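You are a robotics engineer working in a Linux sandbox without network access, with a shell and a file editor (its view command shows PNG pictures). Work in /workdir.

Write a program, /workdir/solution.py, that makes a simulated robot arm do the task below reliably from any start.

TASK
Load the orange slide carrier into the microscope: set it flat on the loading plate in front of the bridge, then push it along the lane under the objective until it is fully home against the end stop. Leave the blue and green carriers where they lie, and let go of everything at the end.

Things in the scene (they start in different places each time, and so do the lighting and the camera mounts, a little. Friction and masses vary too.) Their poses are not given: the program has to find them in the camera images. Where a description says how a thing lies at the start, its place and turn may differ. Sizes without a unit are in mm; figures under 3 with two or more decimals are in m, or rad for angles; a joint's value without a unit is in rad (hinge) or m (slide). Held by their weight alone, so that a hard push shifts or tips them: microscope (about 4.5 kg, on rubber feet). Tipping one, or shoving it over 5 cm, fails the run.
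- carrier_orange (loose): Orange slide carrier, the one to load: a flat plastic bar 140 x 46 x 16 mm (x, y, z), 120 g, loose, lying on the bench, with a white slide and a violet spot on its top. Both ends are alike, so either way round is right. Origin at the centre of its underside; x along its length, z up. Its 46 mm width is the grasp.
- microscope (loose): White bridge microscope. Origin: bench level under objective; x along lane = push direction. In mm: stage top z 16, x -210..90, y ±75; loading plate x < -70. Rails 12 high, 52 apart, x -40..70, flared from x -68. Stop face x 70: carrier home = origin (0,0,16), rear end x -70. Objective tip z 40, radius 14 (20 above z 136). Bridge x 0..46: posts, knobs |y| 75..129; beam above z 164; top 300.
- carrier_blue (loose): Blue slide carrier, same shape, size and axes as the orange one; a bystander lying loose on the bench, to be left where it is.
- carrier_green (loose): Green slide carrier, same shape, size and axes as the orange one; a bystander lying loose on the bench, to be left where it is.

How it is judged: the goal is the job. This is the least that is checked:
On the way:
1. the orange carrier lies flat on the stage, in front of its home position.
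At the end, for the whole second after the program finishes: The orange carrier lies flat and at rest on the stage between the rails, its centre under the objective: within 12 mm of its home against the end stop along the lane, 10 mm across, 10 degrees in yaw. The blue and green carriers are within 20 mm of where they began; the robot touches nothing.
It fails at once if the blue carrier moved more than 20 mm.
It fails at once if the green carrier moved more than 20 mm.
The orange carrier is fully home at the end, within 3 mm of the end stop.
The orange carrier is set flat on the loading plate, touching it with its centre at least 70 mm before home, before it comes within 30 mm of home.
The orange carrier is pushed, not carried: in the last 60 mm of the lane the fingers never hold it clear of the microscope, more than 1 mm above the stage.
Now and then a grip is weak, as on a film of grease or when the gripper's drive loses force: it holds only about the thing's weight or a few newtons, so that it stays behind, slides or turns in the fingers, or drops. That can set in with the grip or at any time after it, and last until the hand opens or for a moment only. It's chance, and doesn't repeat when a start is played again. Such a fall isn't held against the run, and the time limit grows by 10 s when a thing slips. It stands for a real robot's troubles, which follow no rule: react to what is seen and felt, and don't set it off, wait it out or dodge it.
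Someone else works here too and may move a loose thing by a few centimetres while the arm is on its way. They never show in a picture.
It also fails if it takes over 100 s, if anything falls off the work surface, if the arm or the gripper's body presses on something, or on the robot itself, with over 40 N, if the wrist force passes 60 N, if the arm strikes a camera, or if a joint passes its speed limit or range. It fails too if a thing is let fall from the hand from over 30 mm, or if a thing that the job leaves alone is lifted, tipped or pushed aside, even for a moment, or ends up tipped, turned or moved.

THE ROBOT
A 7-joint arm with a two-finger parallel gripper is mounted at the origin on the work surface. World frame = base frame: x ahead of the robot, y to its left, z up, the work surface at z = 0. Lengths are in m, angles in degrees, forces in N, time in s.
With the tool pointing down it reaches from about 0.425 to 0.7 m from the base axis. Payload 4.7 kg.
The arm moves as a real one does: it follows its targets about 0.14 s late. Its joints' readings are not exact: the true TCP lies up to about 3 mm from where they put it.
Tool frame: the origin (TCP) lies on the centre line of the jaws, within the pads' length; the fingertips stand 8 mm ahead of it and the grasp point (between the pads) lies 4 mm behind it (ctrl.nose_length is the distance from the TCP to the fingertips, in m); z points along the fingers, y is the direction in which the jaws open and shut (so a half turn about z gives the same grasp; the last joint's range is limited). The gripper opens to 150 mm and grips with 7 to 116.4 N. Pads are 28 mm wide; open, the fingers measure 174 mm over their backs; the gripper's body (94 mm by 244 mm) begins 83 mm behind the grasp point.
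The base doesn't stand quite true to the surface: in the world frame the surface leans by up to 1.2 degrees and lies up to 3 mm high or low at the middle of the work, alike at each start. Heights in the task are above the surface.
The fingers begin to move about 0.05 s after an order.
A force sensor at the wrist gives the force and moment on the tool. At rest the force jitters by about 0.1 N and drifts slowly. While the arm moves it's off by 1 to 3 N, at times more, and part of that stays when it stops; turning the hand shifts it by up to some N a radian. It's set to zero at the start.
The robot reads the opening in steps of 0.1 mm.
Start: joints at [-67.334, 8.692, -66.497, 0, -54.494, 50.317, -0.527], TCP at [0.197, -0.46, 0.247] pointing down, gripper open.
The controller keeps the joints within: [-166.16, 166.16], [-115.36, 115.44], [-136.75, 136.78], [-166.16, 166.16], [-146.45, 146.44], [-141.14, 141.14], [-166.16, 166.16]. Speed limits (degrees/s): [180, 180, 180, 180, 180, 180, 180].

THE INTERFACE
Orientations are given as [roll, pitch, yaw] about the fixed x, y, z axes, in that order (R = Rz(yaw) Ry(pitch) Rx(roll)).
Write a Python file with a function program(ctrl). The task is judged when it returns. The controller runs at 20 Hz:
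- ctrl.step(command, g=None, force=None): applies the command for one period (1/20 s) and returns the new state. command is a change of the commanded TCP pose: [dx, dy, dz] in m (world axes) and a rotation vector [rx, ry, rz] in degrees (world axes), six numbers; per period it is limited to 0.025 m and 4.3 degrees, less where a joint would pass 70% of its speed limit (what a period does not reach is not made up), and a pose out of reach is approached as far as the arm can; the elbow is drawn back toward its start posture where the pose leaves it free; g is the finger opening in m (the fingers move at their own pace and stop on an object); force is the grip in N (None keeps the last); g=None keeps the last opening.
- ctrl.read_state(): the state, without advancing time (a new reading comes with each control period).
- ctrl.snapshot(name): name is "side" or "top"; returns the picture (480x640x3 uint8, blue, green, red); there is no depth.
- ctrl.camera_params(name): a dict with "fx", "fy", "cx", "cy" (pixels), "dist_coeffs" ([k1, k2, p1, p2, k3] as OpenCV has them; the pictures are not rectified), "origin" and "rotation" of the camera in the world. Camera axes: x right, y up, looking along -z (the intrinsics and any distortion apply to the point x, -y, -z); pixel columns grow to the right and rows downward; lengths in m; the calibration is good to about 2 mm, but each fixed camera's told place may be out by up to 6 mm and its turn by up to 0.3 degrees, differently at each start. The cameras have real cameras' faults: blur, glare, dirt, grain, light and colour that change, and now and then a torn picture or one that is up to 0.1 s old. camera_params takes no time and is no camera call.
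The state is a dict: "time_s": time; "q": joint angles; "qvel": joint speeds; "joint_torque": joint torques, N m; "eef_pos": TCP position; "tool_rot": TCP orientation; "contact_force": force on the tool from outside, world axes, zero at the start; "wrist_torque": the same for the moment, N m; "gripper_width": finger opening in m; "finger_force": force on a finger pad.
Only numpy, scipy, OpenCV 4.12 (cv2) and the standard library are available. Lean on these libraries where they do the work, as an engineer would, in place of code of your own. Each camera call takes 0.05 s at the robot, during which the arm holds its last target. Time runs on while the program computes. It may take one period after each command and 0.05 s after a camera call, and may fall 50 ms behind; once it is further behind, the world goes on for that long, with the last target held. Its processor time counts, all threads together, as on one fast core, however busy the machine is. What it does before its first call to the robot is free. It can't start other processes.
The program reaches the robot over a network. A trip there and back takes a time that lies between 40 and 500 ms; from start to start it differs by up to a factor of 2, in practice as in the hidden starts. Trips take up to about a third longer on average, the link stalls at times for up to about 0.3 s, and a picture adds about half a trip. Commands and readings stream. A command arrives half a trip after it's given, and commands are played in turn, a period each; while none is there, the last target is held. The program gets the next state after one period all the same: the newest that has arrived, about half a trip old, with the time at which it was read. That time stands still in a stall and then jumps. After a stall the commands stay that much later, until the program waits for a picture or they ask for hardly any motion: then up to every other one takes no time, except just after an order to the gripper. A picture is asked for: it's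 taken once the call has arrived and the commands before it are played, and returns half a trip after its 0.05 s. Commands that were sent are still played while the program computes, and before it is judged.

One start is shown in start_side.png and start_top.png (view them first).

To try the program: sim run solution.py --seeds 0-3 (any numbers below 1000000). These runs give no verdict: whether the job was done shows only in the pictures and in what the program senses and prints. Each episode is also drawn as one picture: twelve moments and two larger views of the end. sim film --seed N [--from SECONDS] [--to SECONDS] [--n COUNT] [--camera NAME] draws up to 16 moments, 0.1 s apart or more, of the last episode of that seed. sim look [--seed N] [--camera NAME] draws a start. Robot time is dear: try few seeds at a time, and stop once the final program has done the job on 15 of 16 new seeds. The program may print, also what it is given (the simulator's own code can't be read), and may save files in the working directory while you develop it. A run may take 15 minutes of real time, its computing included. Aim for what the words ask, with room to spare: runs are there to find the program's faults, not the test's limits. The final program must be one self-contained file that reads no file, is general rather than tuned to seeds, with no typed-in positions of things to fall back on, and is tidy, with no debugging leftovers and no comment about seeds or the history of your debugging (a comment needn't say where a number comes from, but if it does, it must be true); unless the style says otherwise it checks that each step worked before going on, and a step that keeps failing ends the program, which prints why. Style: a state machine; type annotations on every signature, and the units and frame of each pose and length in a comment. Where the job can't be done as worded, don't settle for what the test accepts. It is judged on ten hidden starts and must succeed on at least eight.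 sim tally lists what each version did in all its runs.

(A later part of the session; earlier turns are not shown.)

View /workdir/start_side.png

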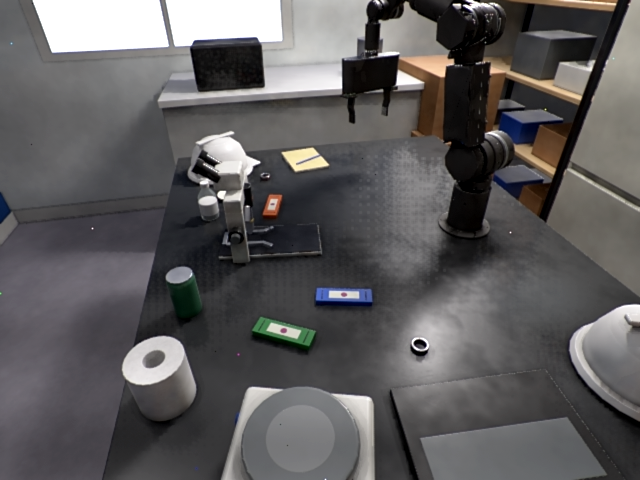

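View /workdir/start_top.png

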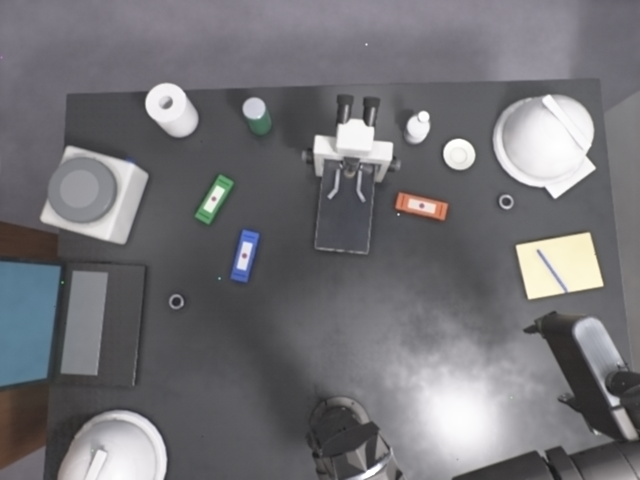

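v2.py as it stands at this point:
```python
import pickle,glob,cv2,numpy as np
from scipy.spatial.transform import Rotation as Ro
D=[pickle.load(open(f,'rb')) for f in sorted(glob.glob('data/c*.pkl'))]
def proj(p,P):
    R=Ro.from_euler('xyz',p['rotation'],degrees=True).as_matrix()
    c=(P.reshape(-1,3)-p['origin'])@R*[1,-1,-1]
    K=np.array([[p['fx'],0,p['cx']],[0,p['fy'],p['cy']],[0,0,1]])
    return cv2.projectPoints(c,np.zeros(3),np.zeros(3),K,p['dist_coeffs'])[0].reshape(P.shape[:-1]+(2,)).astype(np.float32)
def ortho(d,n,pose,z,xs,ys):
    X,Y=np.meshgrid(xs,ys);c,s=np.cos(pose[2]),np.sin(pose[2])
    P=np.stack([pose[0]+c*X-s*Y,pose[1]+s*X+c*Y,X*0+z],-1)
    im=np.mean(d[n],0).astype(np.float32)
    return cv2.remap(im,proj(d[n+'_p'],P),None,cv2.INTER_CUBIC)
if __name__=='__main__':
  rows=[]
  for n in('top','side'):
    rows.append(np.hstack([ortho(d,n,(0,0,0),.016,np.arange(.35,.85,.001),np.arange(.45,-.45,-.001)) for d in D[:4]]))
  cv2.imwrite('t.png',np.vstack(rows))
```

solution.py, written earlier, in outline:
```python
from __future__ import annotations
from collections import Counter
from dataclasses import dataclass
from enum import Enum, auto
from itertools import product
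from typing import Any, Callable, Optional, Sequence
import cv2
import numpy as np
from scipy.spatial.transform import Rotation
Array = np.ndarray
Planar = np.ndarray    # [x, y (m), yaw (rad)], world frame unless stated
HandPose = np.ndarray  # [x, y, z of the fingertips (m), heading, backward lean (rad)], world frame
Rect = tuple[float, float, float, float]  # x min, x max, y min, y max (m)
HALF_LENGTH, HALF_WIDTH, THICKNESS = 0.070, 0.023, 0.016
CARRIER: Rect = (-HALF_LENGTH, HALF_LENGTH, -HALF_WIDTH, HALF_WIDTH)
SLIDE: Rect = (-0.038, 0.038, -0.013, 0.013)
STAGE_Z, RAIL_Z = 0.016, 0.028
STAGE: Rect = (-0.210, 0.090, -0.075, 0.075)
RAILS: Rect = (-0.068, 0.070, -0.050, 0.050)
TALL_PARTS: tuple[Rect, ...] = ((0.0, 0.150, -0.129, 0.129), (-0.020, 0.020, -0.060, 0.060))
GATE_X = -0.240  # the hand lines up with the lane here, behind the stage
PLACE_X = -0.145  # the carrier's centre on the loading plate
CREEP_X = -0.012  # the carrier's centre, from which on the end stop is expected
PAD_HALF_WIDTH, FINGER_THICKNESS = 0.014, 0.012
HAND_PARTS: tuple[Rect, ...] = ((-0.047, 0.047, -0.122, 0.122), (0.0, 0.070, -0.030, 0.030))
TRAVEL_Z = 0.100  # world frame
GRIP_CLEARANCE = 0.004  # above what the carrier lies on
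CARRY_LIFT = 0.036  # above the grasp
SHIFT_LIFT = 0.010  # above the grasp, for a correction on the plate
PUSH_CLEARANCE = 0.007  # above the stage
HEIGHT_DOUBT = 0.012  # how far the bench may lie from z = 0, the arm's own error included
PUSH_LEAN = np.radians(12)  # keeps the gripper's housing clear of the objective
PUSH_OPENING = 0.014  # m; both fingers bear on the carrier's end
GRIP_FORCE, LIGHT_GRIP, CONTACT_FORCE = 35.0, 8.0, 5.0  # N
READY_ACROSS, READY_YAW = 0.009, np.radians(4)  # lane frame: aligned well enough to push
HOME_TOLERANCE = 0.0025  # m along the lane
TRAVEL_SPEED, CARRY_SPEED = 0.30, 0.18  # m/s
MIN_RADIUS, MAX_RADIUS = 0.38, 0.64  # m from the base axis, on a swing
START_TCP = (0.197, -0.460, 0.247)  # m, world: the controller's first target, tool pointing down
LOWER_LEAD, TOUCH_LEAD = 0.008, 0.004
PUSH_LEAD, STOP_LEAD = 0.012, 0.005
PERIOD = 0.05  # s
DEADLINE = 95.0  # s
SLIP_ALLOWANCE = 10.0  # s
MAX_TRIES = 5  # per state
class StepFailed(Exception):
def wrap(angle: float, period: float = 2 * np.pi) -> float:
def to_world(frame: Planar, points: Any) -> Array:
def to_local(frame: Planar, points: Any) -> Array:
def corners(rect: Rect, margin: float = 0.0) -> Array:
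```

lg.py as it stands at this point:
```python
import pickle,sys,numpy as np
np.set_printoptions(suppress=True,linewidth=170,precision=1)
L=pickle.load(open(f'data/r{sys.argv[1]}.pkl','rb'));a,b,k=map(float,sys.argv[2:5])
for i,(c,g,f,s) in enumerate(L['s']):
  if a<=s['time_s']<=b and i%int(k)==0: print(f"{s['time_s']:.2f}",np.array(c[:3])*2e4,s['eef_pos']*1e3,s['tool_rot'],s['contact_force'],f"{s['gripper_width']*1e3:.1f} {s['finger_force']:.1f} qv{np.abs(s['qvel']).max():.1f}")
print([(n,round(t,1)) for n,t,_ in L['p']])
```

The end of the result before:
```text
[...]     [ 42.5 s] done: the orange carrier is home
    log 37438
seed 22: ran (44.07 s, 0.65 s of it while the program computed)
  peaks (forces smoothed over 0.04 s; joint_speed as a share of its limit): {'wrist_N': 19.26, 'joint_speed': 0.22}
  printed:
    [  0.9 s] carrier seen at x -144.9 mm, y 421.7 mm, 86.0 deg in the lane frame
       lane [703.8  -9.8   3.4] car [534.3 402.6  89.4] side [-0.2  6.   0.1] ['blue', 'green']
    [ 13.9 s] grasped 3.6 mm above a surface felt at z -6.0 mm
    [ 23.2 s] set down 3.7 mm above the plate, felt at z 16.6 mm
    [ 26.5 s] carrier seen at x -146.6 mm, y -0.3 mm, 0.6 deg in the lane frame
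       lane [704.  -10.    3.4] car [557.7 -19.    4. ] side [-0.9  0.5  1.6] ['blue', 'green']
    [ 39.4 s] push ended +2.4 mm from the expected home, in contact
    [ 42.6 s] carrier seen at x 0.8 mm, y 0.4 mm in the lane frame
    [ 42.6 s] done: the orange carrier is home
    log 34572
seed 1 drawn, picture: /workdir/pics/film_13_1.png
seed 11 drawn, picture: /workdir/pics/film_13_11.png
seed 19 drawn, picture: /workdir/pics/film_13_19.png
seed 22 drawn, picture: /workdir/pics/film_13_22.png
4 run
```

```bash
cd /workdir; python3 lg.py 34048 35 52 3 | cut -c1-150; python3 lg.py 34048 58 61 3;  python3 lg.py 34048 68 71.5 3; cat > pv.py <<'E'
import pickle,sys,cv2,numpy as np
from solution import *
from v2 import ortho
L=pickle.load(open(f'data/r{sys.argv[1]}.pkl','rb'));o=[]
for n,t,p in L['p']:
  if n=='top' and t>10:
    v=View(p,L['par'][n]);m=v.find(MICROSCOPE,np.zeros(3),(.45,.9,-.35,.35),.5)
    if not m: continue
    im=np.uint8(ortho({n:[p],n+'_p':L['par'][n]},n,m.pose,.030,np.arange(-.24,.02,.0004),np.arange(.07,-.07,-.0004)).clip(0,255))
    cv2.putText(im,f'{t:.1f}',(5,20),0,.7,(0,255,255));o.append(im)
o=o[::2]
while len(o)%3:o.append(o[0]*0)
cv2.imwrite('t.png',np.vstack([np.hstack(o[i:i+3]) for i in range(0,len(o),3)]))
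E
python3 pv.py 34048
```

View /workdir/t.png

```text
35.03 [0. 0. 0.] [531.3 -24.7  26.5] [ 179.9   -0.1 -169.1] [1.  1.3 3.1] 90.0 0.0 qv4.9
35.17 [0. 0. 0.] [530.4 -24.6  31. ] [ 179.9   -0.3 -169. ] [1.2 1.5 5. ] 90.0 0.0 qv1.6
35.33 [0. 0. 0.] [531.2 -24.7  31. ] [ 179.9   -0.2 -169. ] [1.1 1.6 5. ] 90.0 0.0 qv2.1
35.48 [0. 0. 0.] [532.2 -24.7  31. ] [ 180.    -0.1 -168.9] [1.3 1.9 5.1] 90.0 0.0 qv1.5
35.63 [0. 0. 0.] [533.1 -24.8  30.9] [-180.     0.1 -168.9] [1.8 1.6 3.7] 90.0 0.0 qv0.9
35.73 [0. 0. 0.] [533.5 -24.8  30.8] [-180.     0.1 -168.9] [1.1 1.9 3.7] 90.0 0.0 qv0.3
35.93 [0. 0. 0.] [533.7 -24.8  30. ] [-180.     0.1 -168.9] [1.3 1.9 3.8] 73.1 0.0 qv0.2
36.08 [0. 0. 0.] [533.6 -24.9  29.5] [-180.     0.1 -168.9] [1.2 2.  5.4] 45.7 34.9 qv1.7
36.23 [0. 0. 0.] [533.6 -24.8  29.5] [-180.     0.1 -168.9] [1.2 1.9 6.7] 45.7 34.9 qv0.1
36.38 [0. 0. 0.] [533.6 -24.8  29.5] [-180.     0.1 -168.9] [1.  1.9 7. ] 45.7 34.9 qv0.1
36.53 [ 0.   0.  72.5] [533.5 -24.8  29.5] [-180.     0.1 -168.9] [1.  2.  6.7] 45.7 34.9 qv0.1
36.68 [ -0.9 -33.4   0. ] [533.6 -24.8  29.5] [-180.     0.1 -168.9] [0.9 2.  6.8] 45.7 34.9 qv0.1
36.83 [ -0.9 -33.4   0. ] [533.5 -24.9  29.5] [-180.     0.1 -168.9] [0.9 1.7 6.8] 45.7 34.9 qv0.1
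36.98 [0. 0. 0.] [533.5 -24.8  29.5] [-180.     0.1 -168.9] [1.4 1.7 6.5] 45.7 34.9 qv0.2
37.13 [0. 0. 0.] [531.5 -24.9  30.3] [ 179.9   -0.1 -168.8] [0.9 2.2 0.9] 45.7 34.9 qv6.7
37.27 [0. 0. 0.] [528.9 -28.8  34.5] [ 179.8   -0.5 -169. ] [0.4 2.6 3. ] 45.7 34.9 qv4.9
37.43 [0. 0. 0.] [530.7 -37.   37.3] [-180.    -0.2 -169.6] [1.5 0.2 3.3] 45.7 34.9 qv4.2
37.58 [0. 0. 0.] [531.3 -35.8  38.3] [ 180.    -0.1 -169.6] [ 1.2 -0.1  2. ] 45.7 34.9 qv1.2
37.73 [0. 0. 0.] [531.6 -36.   38.7] [ 180.    -0.1 -169.6] [1.4 3.1 2.3] 45.7 34.9 qv0.6
37.85 [  0.    0.  -17.6] [531.6 -36.2  38.9] [ 180.    -0.1 -169.6] [1.1 1.9 2.4] 45.7 34.9 qv0.4
38.02 [ 0.   0.  -8.8] [531.7 -36.1  38.9] [ 180.    -0.1 -169.6] [1.1 2.1 2.3] 46.0 8.0 qv0.3
38.18 [ 0.   0.  -8.8] [532.  -36.4  39.6] [ 180.    -0.1 -169.6] [-0.2 -0.9 15.3] 40.4 10.2 qv4.8
38.33 [ 0.   0.  33.9] [536.6 -36.6  40.6] [-179.8    0.7 -169.6] [1.3 2.4 9.2] 2.3 2.8 qv3.2
38.48 [  0.    0.  171.8] [535.7 -36.5  40.6] [-179.9    0.5 -169.6] [1.6 1.7 7.8] 0.5 2.1 qv0.4
38.62 [  0.    0.  191.5] [535.7 -36.5  40.6] [-179.9    0.5 -169.6] [1.4 1.8 7.6] 0.5 2.1 qv0.1
38.79 [ 0.  0. 93.] [535.7 -36.5  40.6] [-179.9    0.5 -169.6] [1.4 1.7 8. ] 0.5 2.1 qv0.2
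38.93 [-24.7 -56.1   0. ] [532.7 -36.3  49.3] [-180.     0.1 -169.6] [0.7 3.  1.5] 0.5 0.0 qv17.9
39.08 [ -69.7 -146.7    0. ] [533.2 -36.3  76.3] [-180.     0.1 -169.6] [0.7 2.6 3.1] 0.5 0.0 qv16.3
39.23 [-112.5 -205.9    0. ] [533.9 -36.1  99.9] [-180.     0.2 -169.6] [1.  3.3 5.1] 0.5 0.0 qv9.5
39.37 [-152.4 -232.5    0. ] [532.5 -36.1 106.6] [-180.     0.1 -169.6] [1.6 2.8 3.9] 0.5 0.0 qv2.3
39.52 [-182.3 -228.7    0. ] [530.9 -41.2 111.4] [-179.9    0.5 -170.8] [ 2.1 10.2  4.4] 0.5 0.0 qv12.5
39.67 [-192.8 -200.2    0. ] [519.7 -68.5 110.4] [-179.9    0.5 -175. ] [1.8 1.5 2.7] 0.5 0.0 qv23.9
39.83 [-176.9 -154.1    0. ] [ 500.8 -102.8  110.5] [-179.9    0.5  179. ] [0.5 2.6 4.5] 0.5 0.0 qv28.4
39.98 [-130.   -97.4    0. ] [ 475.8 -140.   110.7] [-179.9    0.5  171.9] [1.3 0.  2. ] 0.5 0.0 qv32.3
40.12 [-50.1 -35.3   0. ] [ 450.5 -172.3  110.8] [-180.     0.5  165.3] [-1.6  2.6  3.3] 0.5 0.0 qv35.9
40.26 [0. 0. 0.] [ 424.5 -199.9  111. ] [-179.8    0.4  159.1] [1.7 0.8 4.3] 0.5 0.0 qv25.1
40.43 [0. 0. 0.] [ 396.4 -223.6  111. ] [-179.9    0.4  152.6] [ 1.  -1.5  3.5] 0.5 0.0 qv22.5
42.49 [39.4 72.8 -0. ] [ 369.3 -238.4  107.5] [-180.    -0.   147.4] [1.4 0.5 3.7] 0.5 0.0 qv0.1
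42.69 [ 90.3 187.7  -0. ] [ 369.2 -238.4  107.5] [-180.    -0.   147.4] [1.3 0.5 4. ] 0.5 0.0 qv0.1
42.84 [ 99.9 261.1  -0.2] [ 369.2 -238.4  107.5] [-180.    -0.   147.4] [1.6 0.5 3.8] 0.8 0.0 qv0.2
42.98 [ 76.3 285.6  -0.3] [ 371.4 -234.4  107.3] [-180.     0.3  148.4] [ 1.1 -2.   3.3] 12.9 0.0 qv10.4
43.14 [ 42.5 254.6  -0.3] [ 380.8 -215.2  107.4] [-179.9    1.5  153.2] [ 0.1 -0.5  3.5] 14.0 0.0 qv23.0
43.28 [ 14.9 168.1  -0.3] [ 393.8 -185.2  107.6] [-179.9    3.5  160.2] [1.2 0.1 3.8] 14.0 0.0 qv31.1
43.43 [ 1.8 28.2 -0.1] [ 406.8 -146.8  107.7] [-180.     5.7  168.7] [0.6 0.3 4. ] 14.0 0.0 qv28.8
43.58 [  0.    0.  -59.3] [ 415.7 -108.2  107.7] [-180.     8.1  177.4] [-0.1  1.7  5.3] 14.0 0.0 qv32.9
43.72 [   0.     0.  -101.6] [420.6 -75.1 107.6] [-180.    10.  -175.4] [0.9 2.1 5.8] 14.0 0.0 qv28.0
43.84 [   0.     0.  -112.2] [422.2 -54.7 107.5] [-179.9   11.2 -170.6] [0.6 4.3 3.4] 14.0 0.0 qv14.6
44.02 [  0.   0. -91.] [424.1 -48.2 105.3] [-179.8   12.  -169.1] [1.5 2.1 4.8] 14.0 0.0 qv5.8
44.17 [  0.    0.  -38.2] [425.1 -48.2  97.2] [-179.8   12.3 -169.1] [1.1 1.9 5.5] 14.0 0.0 qv9.4
44.93 [0. 0. 0.] [423.6 -53.9  47.5] [-179.8   12.  -169.9] [1.2 1.8 3.8] 14.0 0.0 qv1.5
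45.08 [0. 0. 0.] [423.9 -51.6  47.4] [-179.9   12.  -169.7] [0.5 2.  3.8] 14.0 0.0 qv1.4
45.22 [0. 0. 0.] [424.  -50.3  47.3] [-180.    12.  -169.6] [0.6 1.6 4.2] 14.0 0.0 qv0.7
45.38 [  0.    0.  -17.6] [424.  -49.7  47.2] [-180.    12.  -169.5] [1.  1.8 4.2] 14.0 0.0 qv0.3
45.53 [  0.    0.  -17.6] [424.5 -49.7  47.2] [-180.    12.1 -169.5] [1.1 1.6 3.9] 14.0 0.0 qv0.1
45.67 [  0.    0.  -17.6] [424.6 -49.7  47.2] [-179.9   12.1 -169.5] [0.8 1.6 3.8] 14.0 0.0 qv0.3
45.83 [  0.    0.  -13.2] [424.7 -49.8  46.8] [-179.9   12.1 -169.5] [1.  1.7 3.9] 14.0 0.0 qv1.0
45.98 [  0.    0.  -17.6] [423.8 -49.6  44.6] [-180.    12.  -169.5] [1.  1.4 3.9] 14.0 0.0 qv1.6
46.10 [ 0.   0.  -9.4] [423.  -49.5  42.4] [ 180.    11.9 -169.5] [1.1 2.6 3.6] 14.0 0.0 qv1.8
46.28 [  0.    0.  -17.6] [423.5 -49.8  39.4] [-180.    11.9 -169.4] [1.1 1.9 3.9] 14.0 0.0 qv1.3
46.42 [26.   4.7  0. ] [423.9 -50.   37.9] [-179.9   12.  -169.4] [0.9 2.6 4. ] 14.0 0.0 qv1.2
46.58 [26.   4.7  0. ] [423.8 -50.   35.4] [-179.9   12.  -169.4] [0.2 1.9 3.9] 14.0 0.0 qv1.3
46.73 [26.   4.7  0. ] [423.9 -50.2  33.1] [-179.9   12.  -169.4] [1.  1.3 4. ] 14.0 0.0 qv1.6
46.88 [2.1 0.4 0. ] [424.3 -49.7  31.2] [-180.    12.  -169.4] [1.1 1.6 4.3] 14.0 0.0 qv2.7
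47.02 [1.  0.2 0. ] [424.3 -48.3  27.9] [ 179.9   11.7 -169.5] [0.3 1.9 4.6] 14.0 0.0 qv3.9
47.17 [26.   4.7  0. ] [429.2 -47.5  28.3] [ 179.9   11.9 -169.5] [0.7 2.  3.5] 14.0 0.0 qv5.4
47.33 [26.   4.7  0. ] [434.7 -46.9  30.2] [ 179.9   12.1 -169.5] [0.8 1.7 4.5] 14.0 0.0 qv2.6
47.48 [25.5  4.6  0. ] [436.1 -46.6  30.8] [ 179.9   12.1 -169.5] [0.9 1.7 4.3] 14.0 0.0 qv1.0
47.62 [4.4 0.1 0. ] [437. -47.  31.] [ 180.    12.  -169.5] [0.3 1.6 4.1] 14.0 0.0 qv2.4
47.76 [26.4  0.7  0. ] [439.9 -46.8  31.1] [-180.    12.  -169.5] [0.6 2.2 4.5] 14.0 0.0 qv3.8
47.94 [26.4  0.7  0. ] [444.4 -46.1  31.2] [-180.    12.  -169.5] [1.3 1.7 4.2] 14.0 0.0 qv3.6
48.08 [26.4  0.7  0. ] [447.3 -45.9  31.2] [-180.    12.  -169.5] [1.4 1.3 4.2] 14.0 0.0 qv2.3
48.23 [14.8  0.4  0. ] [449.6 -45.8  31.1] [-180.    12.  -169.5] [1.  2.  4.1] 14.0 0.0 qv2.9
48.38 [21.2  0.6  0. ] [452.7 -45.7  31.2] [-180.    12.  -169.5] [0.6 2.2 4. ] 14.0 0.3 qv3.8
48.51 [20.9  0.6  0. ] [455.7 -45.7  31.1] [-180.    12.  -169.5] [0.5 2.  4.1] 14.0 0.1 qv3.9
48.68 [26.4  0.7  0. ] [459.4 -45.5  31.1] [-180.    12.  -169.5] [0.5 1.6 3.4] 14.0 0.1 qv2.7
48.83 [11.9  0.3  0. ] [462.1 -45.5  31.1] [-180.    12.  -169.5] [0.5 1.8 3.9] 14.0 0.1 qv3.3
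48.98 [14.4  0.4  0. ] [465.3 -45.4  31.1] [-179.9   12.  -169.5] [0.7 1.8 3.6] 14.0 0.1 qv3.3
49.12 [20.9  0.6  0. ] [468.3 -45.3  31.1] [-180.    12.  -169.5] [1.  1.4 4. ] 14.0 0.1 qv3.8
49.23 [21.2  3.8  0. ] [470.8 -45.3  31.2] [-179.9   12.  -169.5] [1.1 1.9 3.7] 14.0 0.1 qv2.9
49.43 [17.7  3.2  0. ] [474.3 -45.1  31.2] [-179.9   12.  -169.5] [0.7 1.3 3.6] 14.0 0.1 qv2.8
49.58 [25.6  4.7  0. ] [477.6 -45.1  31.2] [-179.9   12.  -169.5] [0.5 2.1 3.6] 14.0 0.1 qv3.4
49.68 [10.4  1.9  0. ] [479.7 -45.   31.2] [-179.9   12.  -169.5] [0.5 1.2 3.5] 14.0 0.1 qv3.0
49.88 [25.   4.5  0. ] [483.7 -44.5  31.2] [-179.9   12.  -169.5] [0.5 1.9 4.1] 14.0 0.1 qv3.1
50.03 [18.   3.3  0. ] [486.8 -43.9  31.2] [-179.9   12.  -169.5] [0.8 2.3 3.8] 14.0 0.2 qv3.4
50.16 [16.   2.9  0. ] [488.9 -43.5  31.1] [-180.    11.9 -169.5] [-1.3  0.9  6.2] 14.0 1.1 qv2.3
50.33 [3.9 0.7 0. ] [489.8 -45.2  30.6] [-179.7   11.6 -169.2] [-4.6  1.5  8.9] 14.0 2.7 qv4.0
50.48 [-70.  -12.7   0. ] [490.4 -45.7  30.3] [-179.7   11.2 -169.2] [-10.3  -1.1  15.5] 14.0 5.8 qv3.1
50.63 [-136.3  -24.7    0. ] [490.8 -45.5  29.8] [-179.7   10.8 -169.2] [-15.7  -2.9  21.5] 14.0 8.8 qv2.8
50.77 [-103.1  -18.7    0. ] [491.  -45.4  29.6] [-179.8   10.6 -169.2] [-17.2  -3.4  20.8] 14.0 9.7 qv1.2
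50.93 [ 0.  0. 30.] [491.  -45.4  29.6] [-179.8   10.6 -169.2] [-15.   -2.8  15.8] 14.0 8.7 qv2.9
51.06 [  0.    0.  156.9] [490.1 -47.2  31.9] [-179.4   11.6 -169. ] [-0.2  1.9  2.5] 14.0 0.6 qv16.3
51.23 [  0.    0.  188.6] [473.9 -47.5  33.8] [-179.7   12.2 -169.2] [0.3 3.9 2.9] 14.0 0.0 qv17.2
51.38 [  0.    0.  125.1] [460.7 -49.2  33.3] [-179.8   12.1 -169.3] [0.7 2.4 3. ] 14.0 0.0 qv7.5
51.52 [ -5.1 -24.5   0. ] [456.1 -49.5  40.2] [-179.9   12.1 -169.4] [ 3.  -0.3  3.7] 14.0 0.0 qv12.7
51.68 [ -34.6 -147.9    0.2] [453.5 -48.5  63.5] [ 179.9   11.8 -169.4] [3.  1.8 2.5] 14.0 0.0 qv19.0
51.83 [ -67.9 -226.7    0.3] [456.  -48.4  89.9] [ 179.9   12.1 -169.5] [1.1 1.5 6. ] 14.0 0.0 qv15.1
51.96 [-103.2 -259.5    0.3] [456.3 -49.  103.9] [ 180.    12.2 -169.5] [0.  2.5 5.6] 14.0 0.0 qv5.8
[('top', 0.4), ('top', 1.0), ('side', 1.8), ('side', 6.7), ('top', 26.8), ('top', 27.6), ('side', 28.2), ('side', 30.4), ('top', 41.1), ('top', 41.7),
58.06 [26.   4.7  0. ] [461.5 -48.5  35.5] [-179.9   12.  -169.5] [0.2 1.9 4.8] 14.0 0.0 qv1.0
58.21 [26.   4.7  0. ] [461.6 -48.6  33.4] [-179.9   12.  -169.4] [0.6 2.1 3.8] 14.0 0.0 qv1.3
58.36 [1.  0.2 0. ] [461.8 -48.7  31.2] [-179.9   11.9 -169.4] [0.6 1.9 4.6] 14.0 0.0 qv2.5
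58.51 [1.  0.2 0. ] [461.5 -47.3  27.4] [ 179.9   11.6 -169.5] [0.  1.6 3.5] 14.0 0.0 qv4.2
58.66 [26.   4.7  0. ] [467.4 -46.6  28.6] [ 180.    11.9 -169.5] [1.5 0.7 5. ] 14.0 0.0 qv5.8
58.80 [26.   4.7  0. ] [472.1 -46.   30.2] [-180.    12.  -169.5] [1.1 2.1 3.7] 14.0 0.0 qv2.7
58.96 [26.   4.7  0. ] [473.4 -45.7  30.7] [ 180.    12.  -169.5] [0.8 2.  3.9] 14.0 0.0 qv0.9
59.09 [25.2  4.6  0. ] [474.3 -45.4  31. ] [ 180.    12.  -169.5] [0.2 1.5 3.8] 14.0 0.0 qv2.2
59.25 [21.9  4.   0. ] [477.9 -44.9  31.2] [ 180.    12.  -169.5] [0.7 2.6 4.2] 14.0 0.0 qv3.8
59.41 [26.   4.7  0. ] [481.7 -44.6  31.2] [-180.    12.  -169.5] [1.1 1.5 4.1] 14.0 0.0 qv2.9
59.53 [17.   3.1  0. ] [484.  -44.2  31.1] [-180.    12.  -169.5] [1.  1.9 3.9] 14.0 0.0 qv3.1
59.71 [22.5  4.1  0. ] [487.5 -43.7  31.1] [-180.    12.  -169.5] [0.7 2.2 4.4] 14.0 0.0 qv3.4
59.85 [11.2  2.   0. ] [489.3 -43.3  30.9] [-180.    11.8 -169.4] [-2.7  1.2  6.9] 14.0 1.6 qv3.3
59.99 [-25.8  -4.7   0. ] [489.9 -43.8  30.3] [-179.9   11.5 -169.3] [-6.   1.4 10.2] 14.0 3.4 qv2.6
60.17 [-125.3  -22.7    0. ] [490.6 -45.1  29.8] [-179.7   11.1 -169.2] [-11.7  -1.   15.6] 14.0 6.2 qv3.2
60.31 [-125.3  -22.7    0. ] [491.  -45.   29.5] [-179.8   10.8 -169.2] [-15.6  -2.7  19.4] 14.0 8.6 qv2.4
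60.45 [-25.8  -4.7   0. ] [491.1 -44.9  29.3] [-179.8   10.6 -169.2] [-16.9  -3.1  20.5] 14.0 8.9 qv0.2
60.61 [  0.    0.  125.1] [490.3 -46.   30.9] [-179.5   11.3 -169.1] [-1.9  1.7  2.7] 14.0 1.2 qv14.1
60.75 [  0.    0.  188.6] [480.4 -48.2  34. ] [-179.4   12.2 -169.1] [0.  3.  4.8] 14.0 0.0 qv18.6
60.91 [  0.    0.  156.9] [463.4 -49.1  33.3] [-179.7   12.1 -169.2] [0.2 1.3 3.3] 14.0 0.0 qv9.8
[('top', 0.4), ('top', 1.0), ('side', 1.8), ('side', 6.7), ('top', 26.8), ('top', 27.6), ('side', 28.2), ('side', 30.4), ('top', 41.1), ('top', 41.7), ('side', 42.4), ('side', 44.8), ('top', 53.5), ('top', 54.0), ('side', 56.5), ('top', 63.1), ('top', 63.6), ('side', 66.2), ('top', 66.8), ('top', 73.3), ('top', 74.0), ('side', 76.5), ('top', 89.6), ('top', 90.2)]
68.00 [  0.    0.  -17.6] [462.8 -50.5  40.1] [-180.    12.  -169.5] [0.9 2.  4.2] 14.0 0.0 qv1.3
68.17 [26.   4.7  0. ] [462.8 -50.6  38. ] [-179.9   12.  -169.5] [1.5 1.8 4.5] 14.0 0.0 qv1.1
68.30 [26.   4.7  0. ] [462.9 -50.7  36.1] [-179.9   12.  -169.5] [1.3 1.4 3.6] 14.0 0.0 qv1.4
68.46 [26.   4.7  0. ] [462.8 -50.8  33.3] [-179.9   12.  -169.4] [1.3 1.9 3.7] 14.0 0.0 qv1.4
68.58 [1.  0.2 0. ] [462.8 -50.9  31.5] [-179.9   11.9 -169.5] [0.9 1.7 4.6] 14.0 0.0 qv2.3
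68.75 [1.  0.2 0. ] [462.8 -49.7  27.6] [ 179.9   11.7 -169.5] [1.  1.6 4.1] 14.0 0.0 qv3.9
68.91 [26.   4.7  0. ] [468.7 -48.9  28.6] [ 180.    11.9 -169.5] [1.2 1.7 4.1] 14.0 0.0 qv5.6
69.03 [26.   4.7  0. ] [473.1 -48.4  30.1] [-180.    12.  -169.5] [1.8 1.8 4. ] 14.0 0.0 qv3.0
69.20 [23.6  4.3  0. ] [474.6 -47.9  30.7] [ 180.    12.  -169.5] [0.6 1.9 4.2] 14.0 0.0 qv1.2
69.36 [12.8  3.2  0. ] [476.7 -47.4  31. ] [ 180.    12.  -169.5] [-0.3  1.   4.5] 14.0 0.0 qv3.2
69.51 [25.6  6.5  0. ] [480.2 -47.3  31.2] [-180.    12.  -169.5] [0.4 2.2 3.9] 14.0 0.0 qv3.4
69.64 [21.3  5.4  0. ] [483.1 -46.8  31.2] [-180.    12.  -169.5] [0.7 1.4 3.7] 14.0 0.0 qv3.6
69.81 [20.   5.1  0. ] [486.8 -46.1  31.2] [-180.    12.  -169.5] [0.6 2.  3.7] 14.0 0.0 qv2.6
69.95 [17.3  4.4  0. ] [489.3 -45.4  31.1] [-180.    12.  -169.5] [1.2 2.2 4.6] 14.0 0.0 qv3.2
70.08 [3.4 0.9 0. ] [490.1 -45.2  30.7] [-179.9   11.7 -169.4] [-3.6  1.3  8.4] 14.0 2.3 qv3.0
70.27 [-25.9  -4.    0. ] [491.1 -46.9  30. ] [-179.7   11.3 -169.2] [-8.6 -0.4 12.6] 14.0 4.7 qv3.2
70.41 [-125.7  -19.5    0. ] [491.5 -46.6  29.8] [-179.7   10.9 -169.2] [-14.   -1.8  18.9] 14.0 7.7 qv2.9
70.54 [-125.7  -19.5    0. ] [496.  -45.9  29.5] [-179.7   11.3 -169.4] [3.7 0.3 1.7] 14.0 0.0 qv7.8
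70.71 [-25.9  -4.    0. ] [500.4 -41.9  31. ] [-179.9   11.8 -169.4] [-0.1  1.9  2.9] 14.0 0.0 qv1.7
70.85 [  0.    0.  125.1] [498.3 -44.1  34. ] [-179.6   12.5 -169.2] [3.6 1.4 5. ] 14.0 0.0 qv15.6
70.97 [  0.    0.  188.6] [479.9 -46.1  32.3] [-179.8   12.  -169.3] [-0.7  1.   3.6] 14.0 0.0 qv19.4
71.15 [  0.    0.  156.9] [462.1 -49.4  32.4] [-179.8   12.  -169.4] [0.2 0.1 3.9] 14.0 0.0 qv9.6
71.30 [ 0.  0. 30.] [457.8 -49.9  36.6] [-179.8   12.2 -169.5] [2.4 0.6 4.6] 14.0 0.0 qv8.2
71.44 [ -23.6 -111.9    0.2] [451.1 -48.1  50.1] [ 179.8   11.5 -169.5] [-0.   2.7  1.6] 14.0 0.0 qv15.8
[('top', 0.4), ('top', 1.0), ('side', 1.8), ('side', 6.7), ('top', 26.8), ('top', 27.6), ('side', 28.2), ('side', 30.4), ('top', 41.1), ('top', 41.7), ('side', 42.4), ('side', 44.8), ('top', 53.5), ('top', 54.0), ('side', 56.5), ('top', 63.1), ('top', 63.6), ('side', 66.2), ('top', 66.8), ('top', 73.3), ('top', 74.0), ('side', 76.5), ('top', 89.6), ('top', 90.2)]
```

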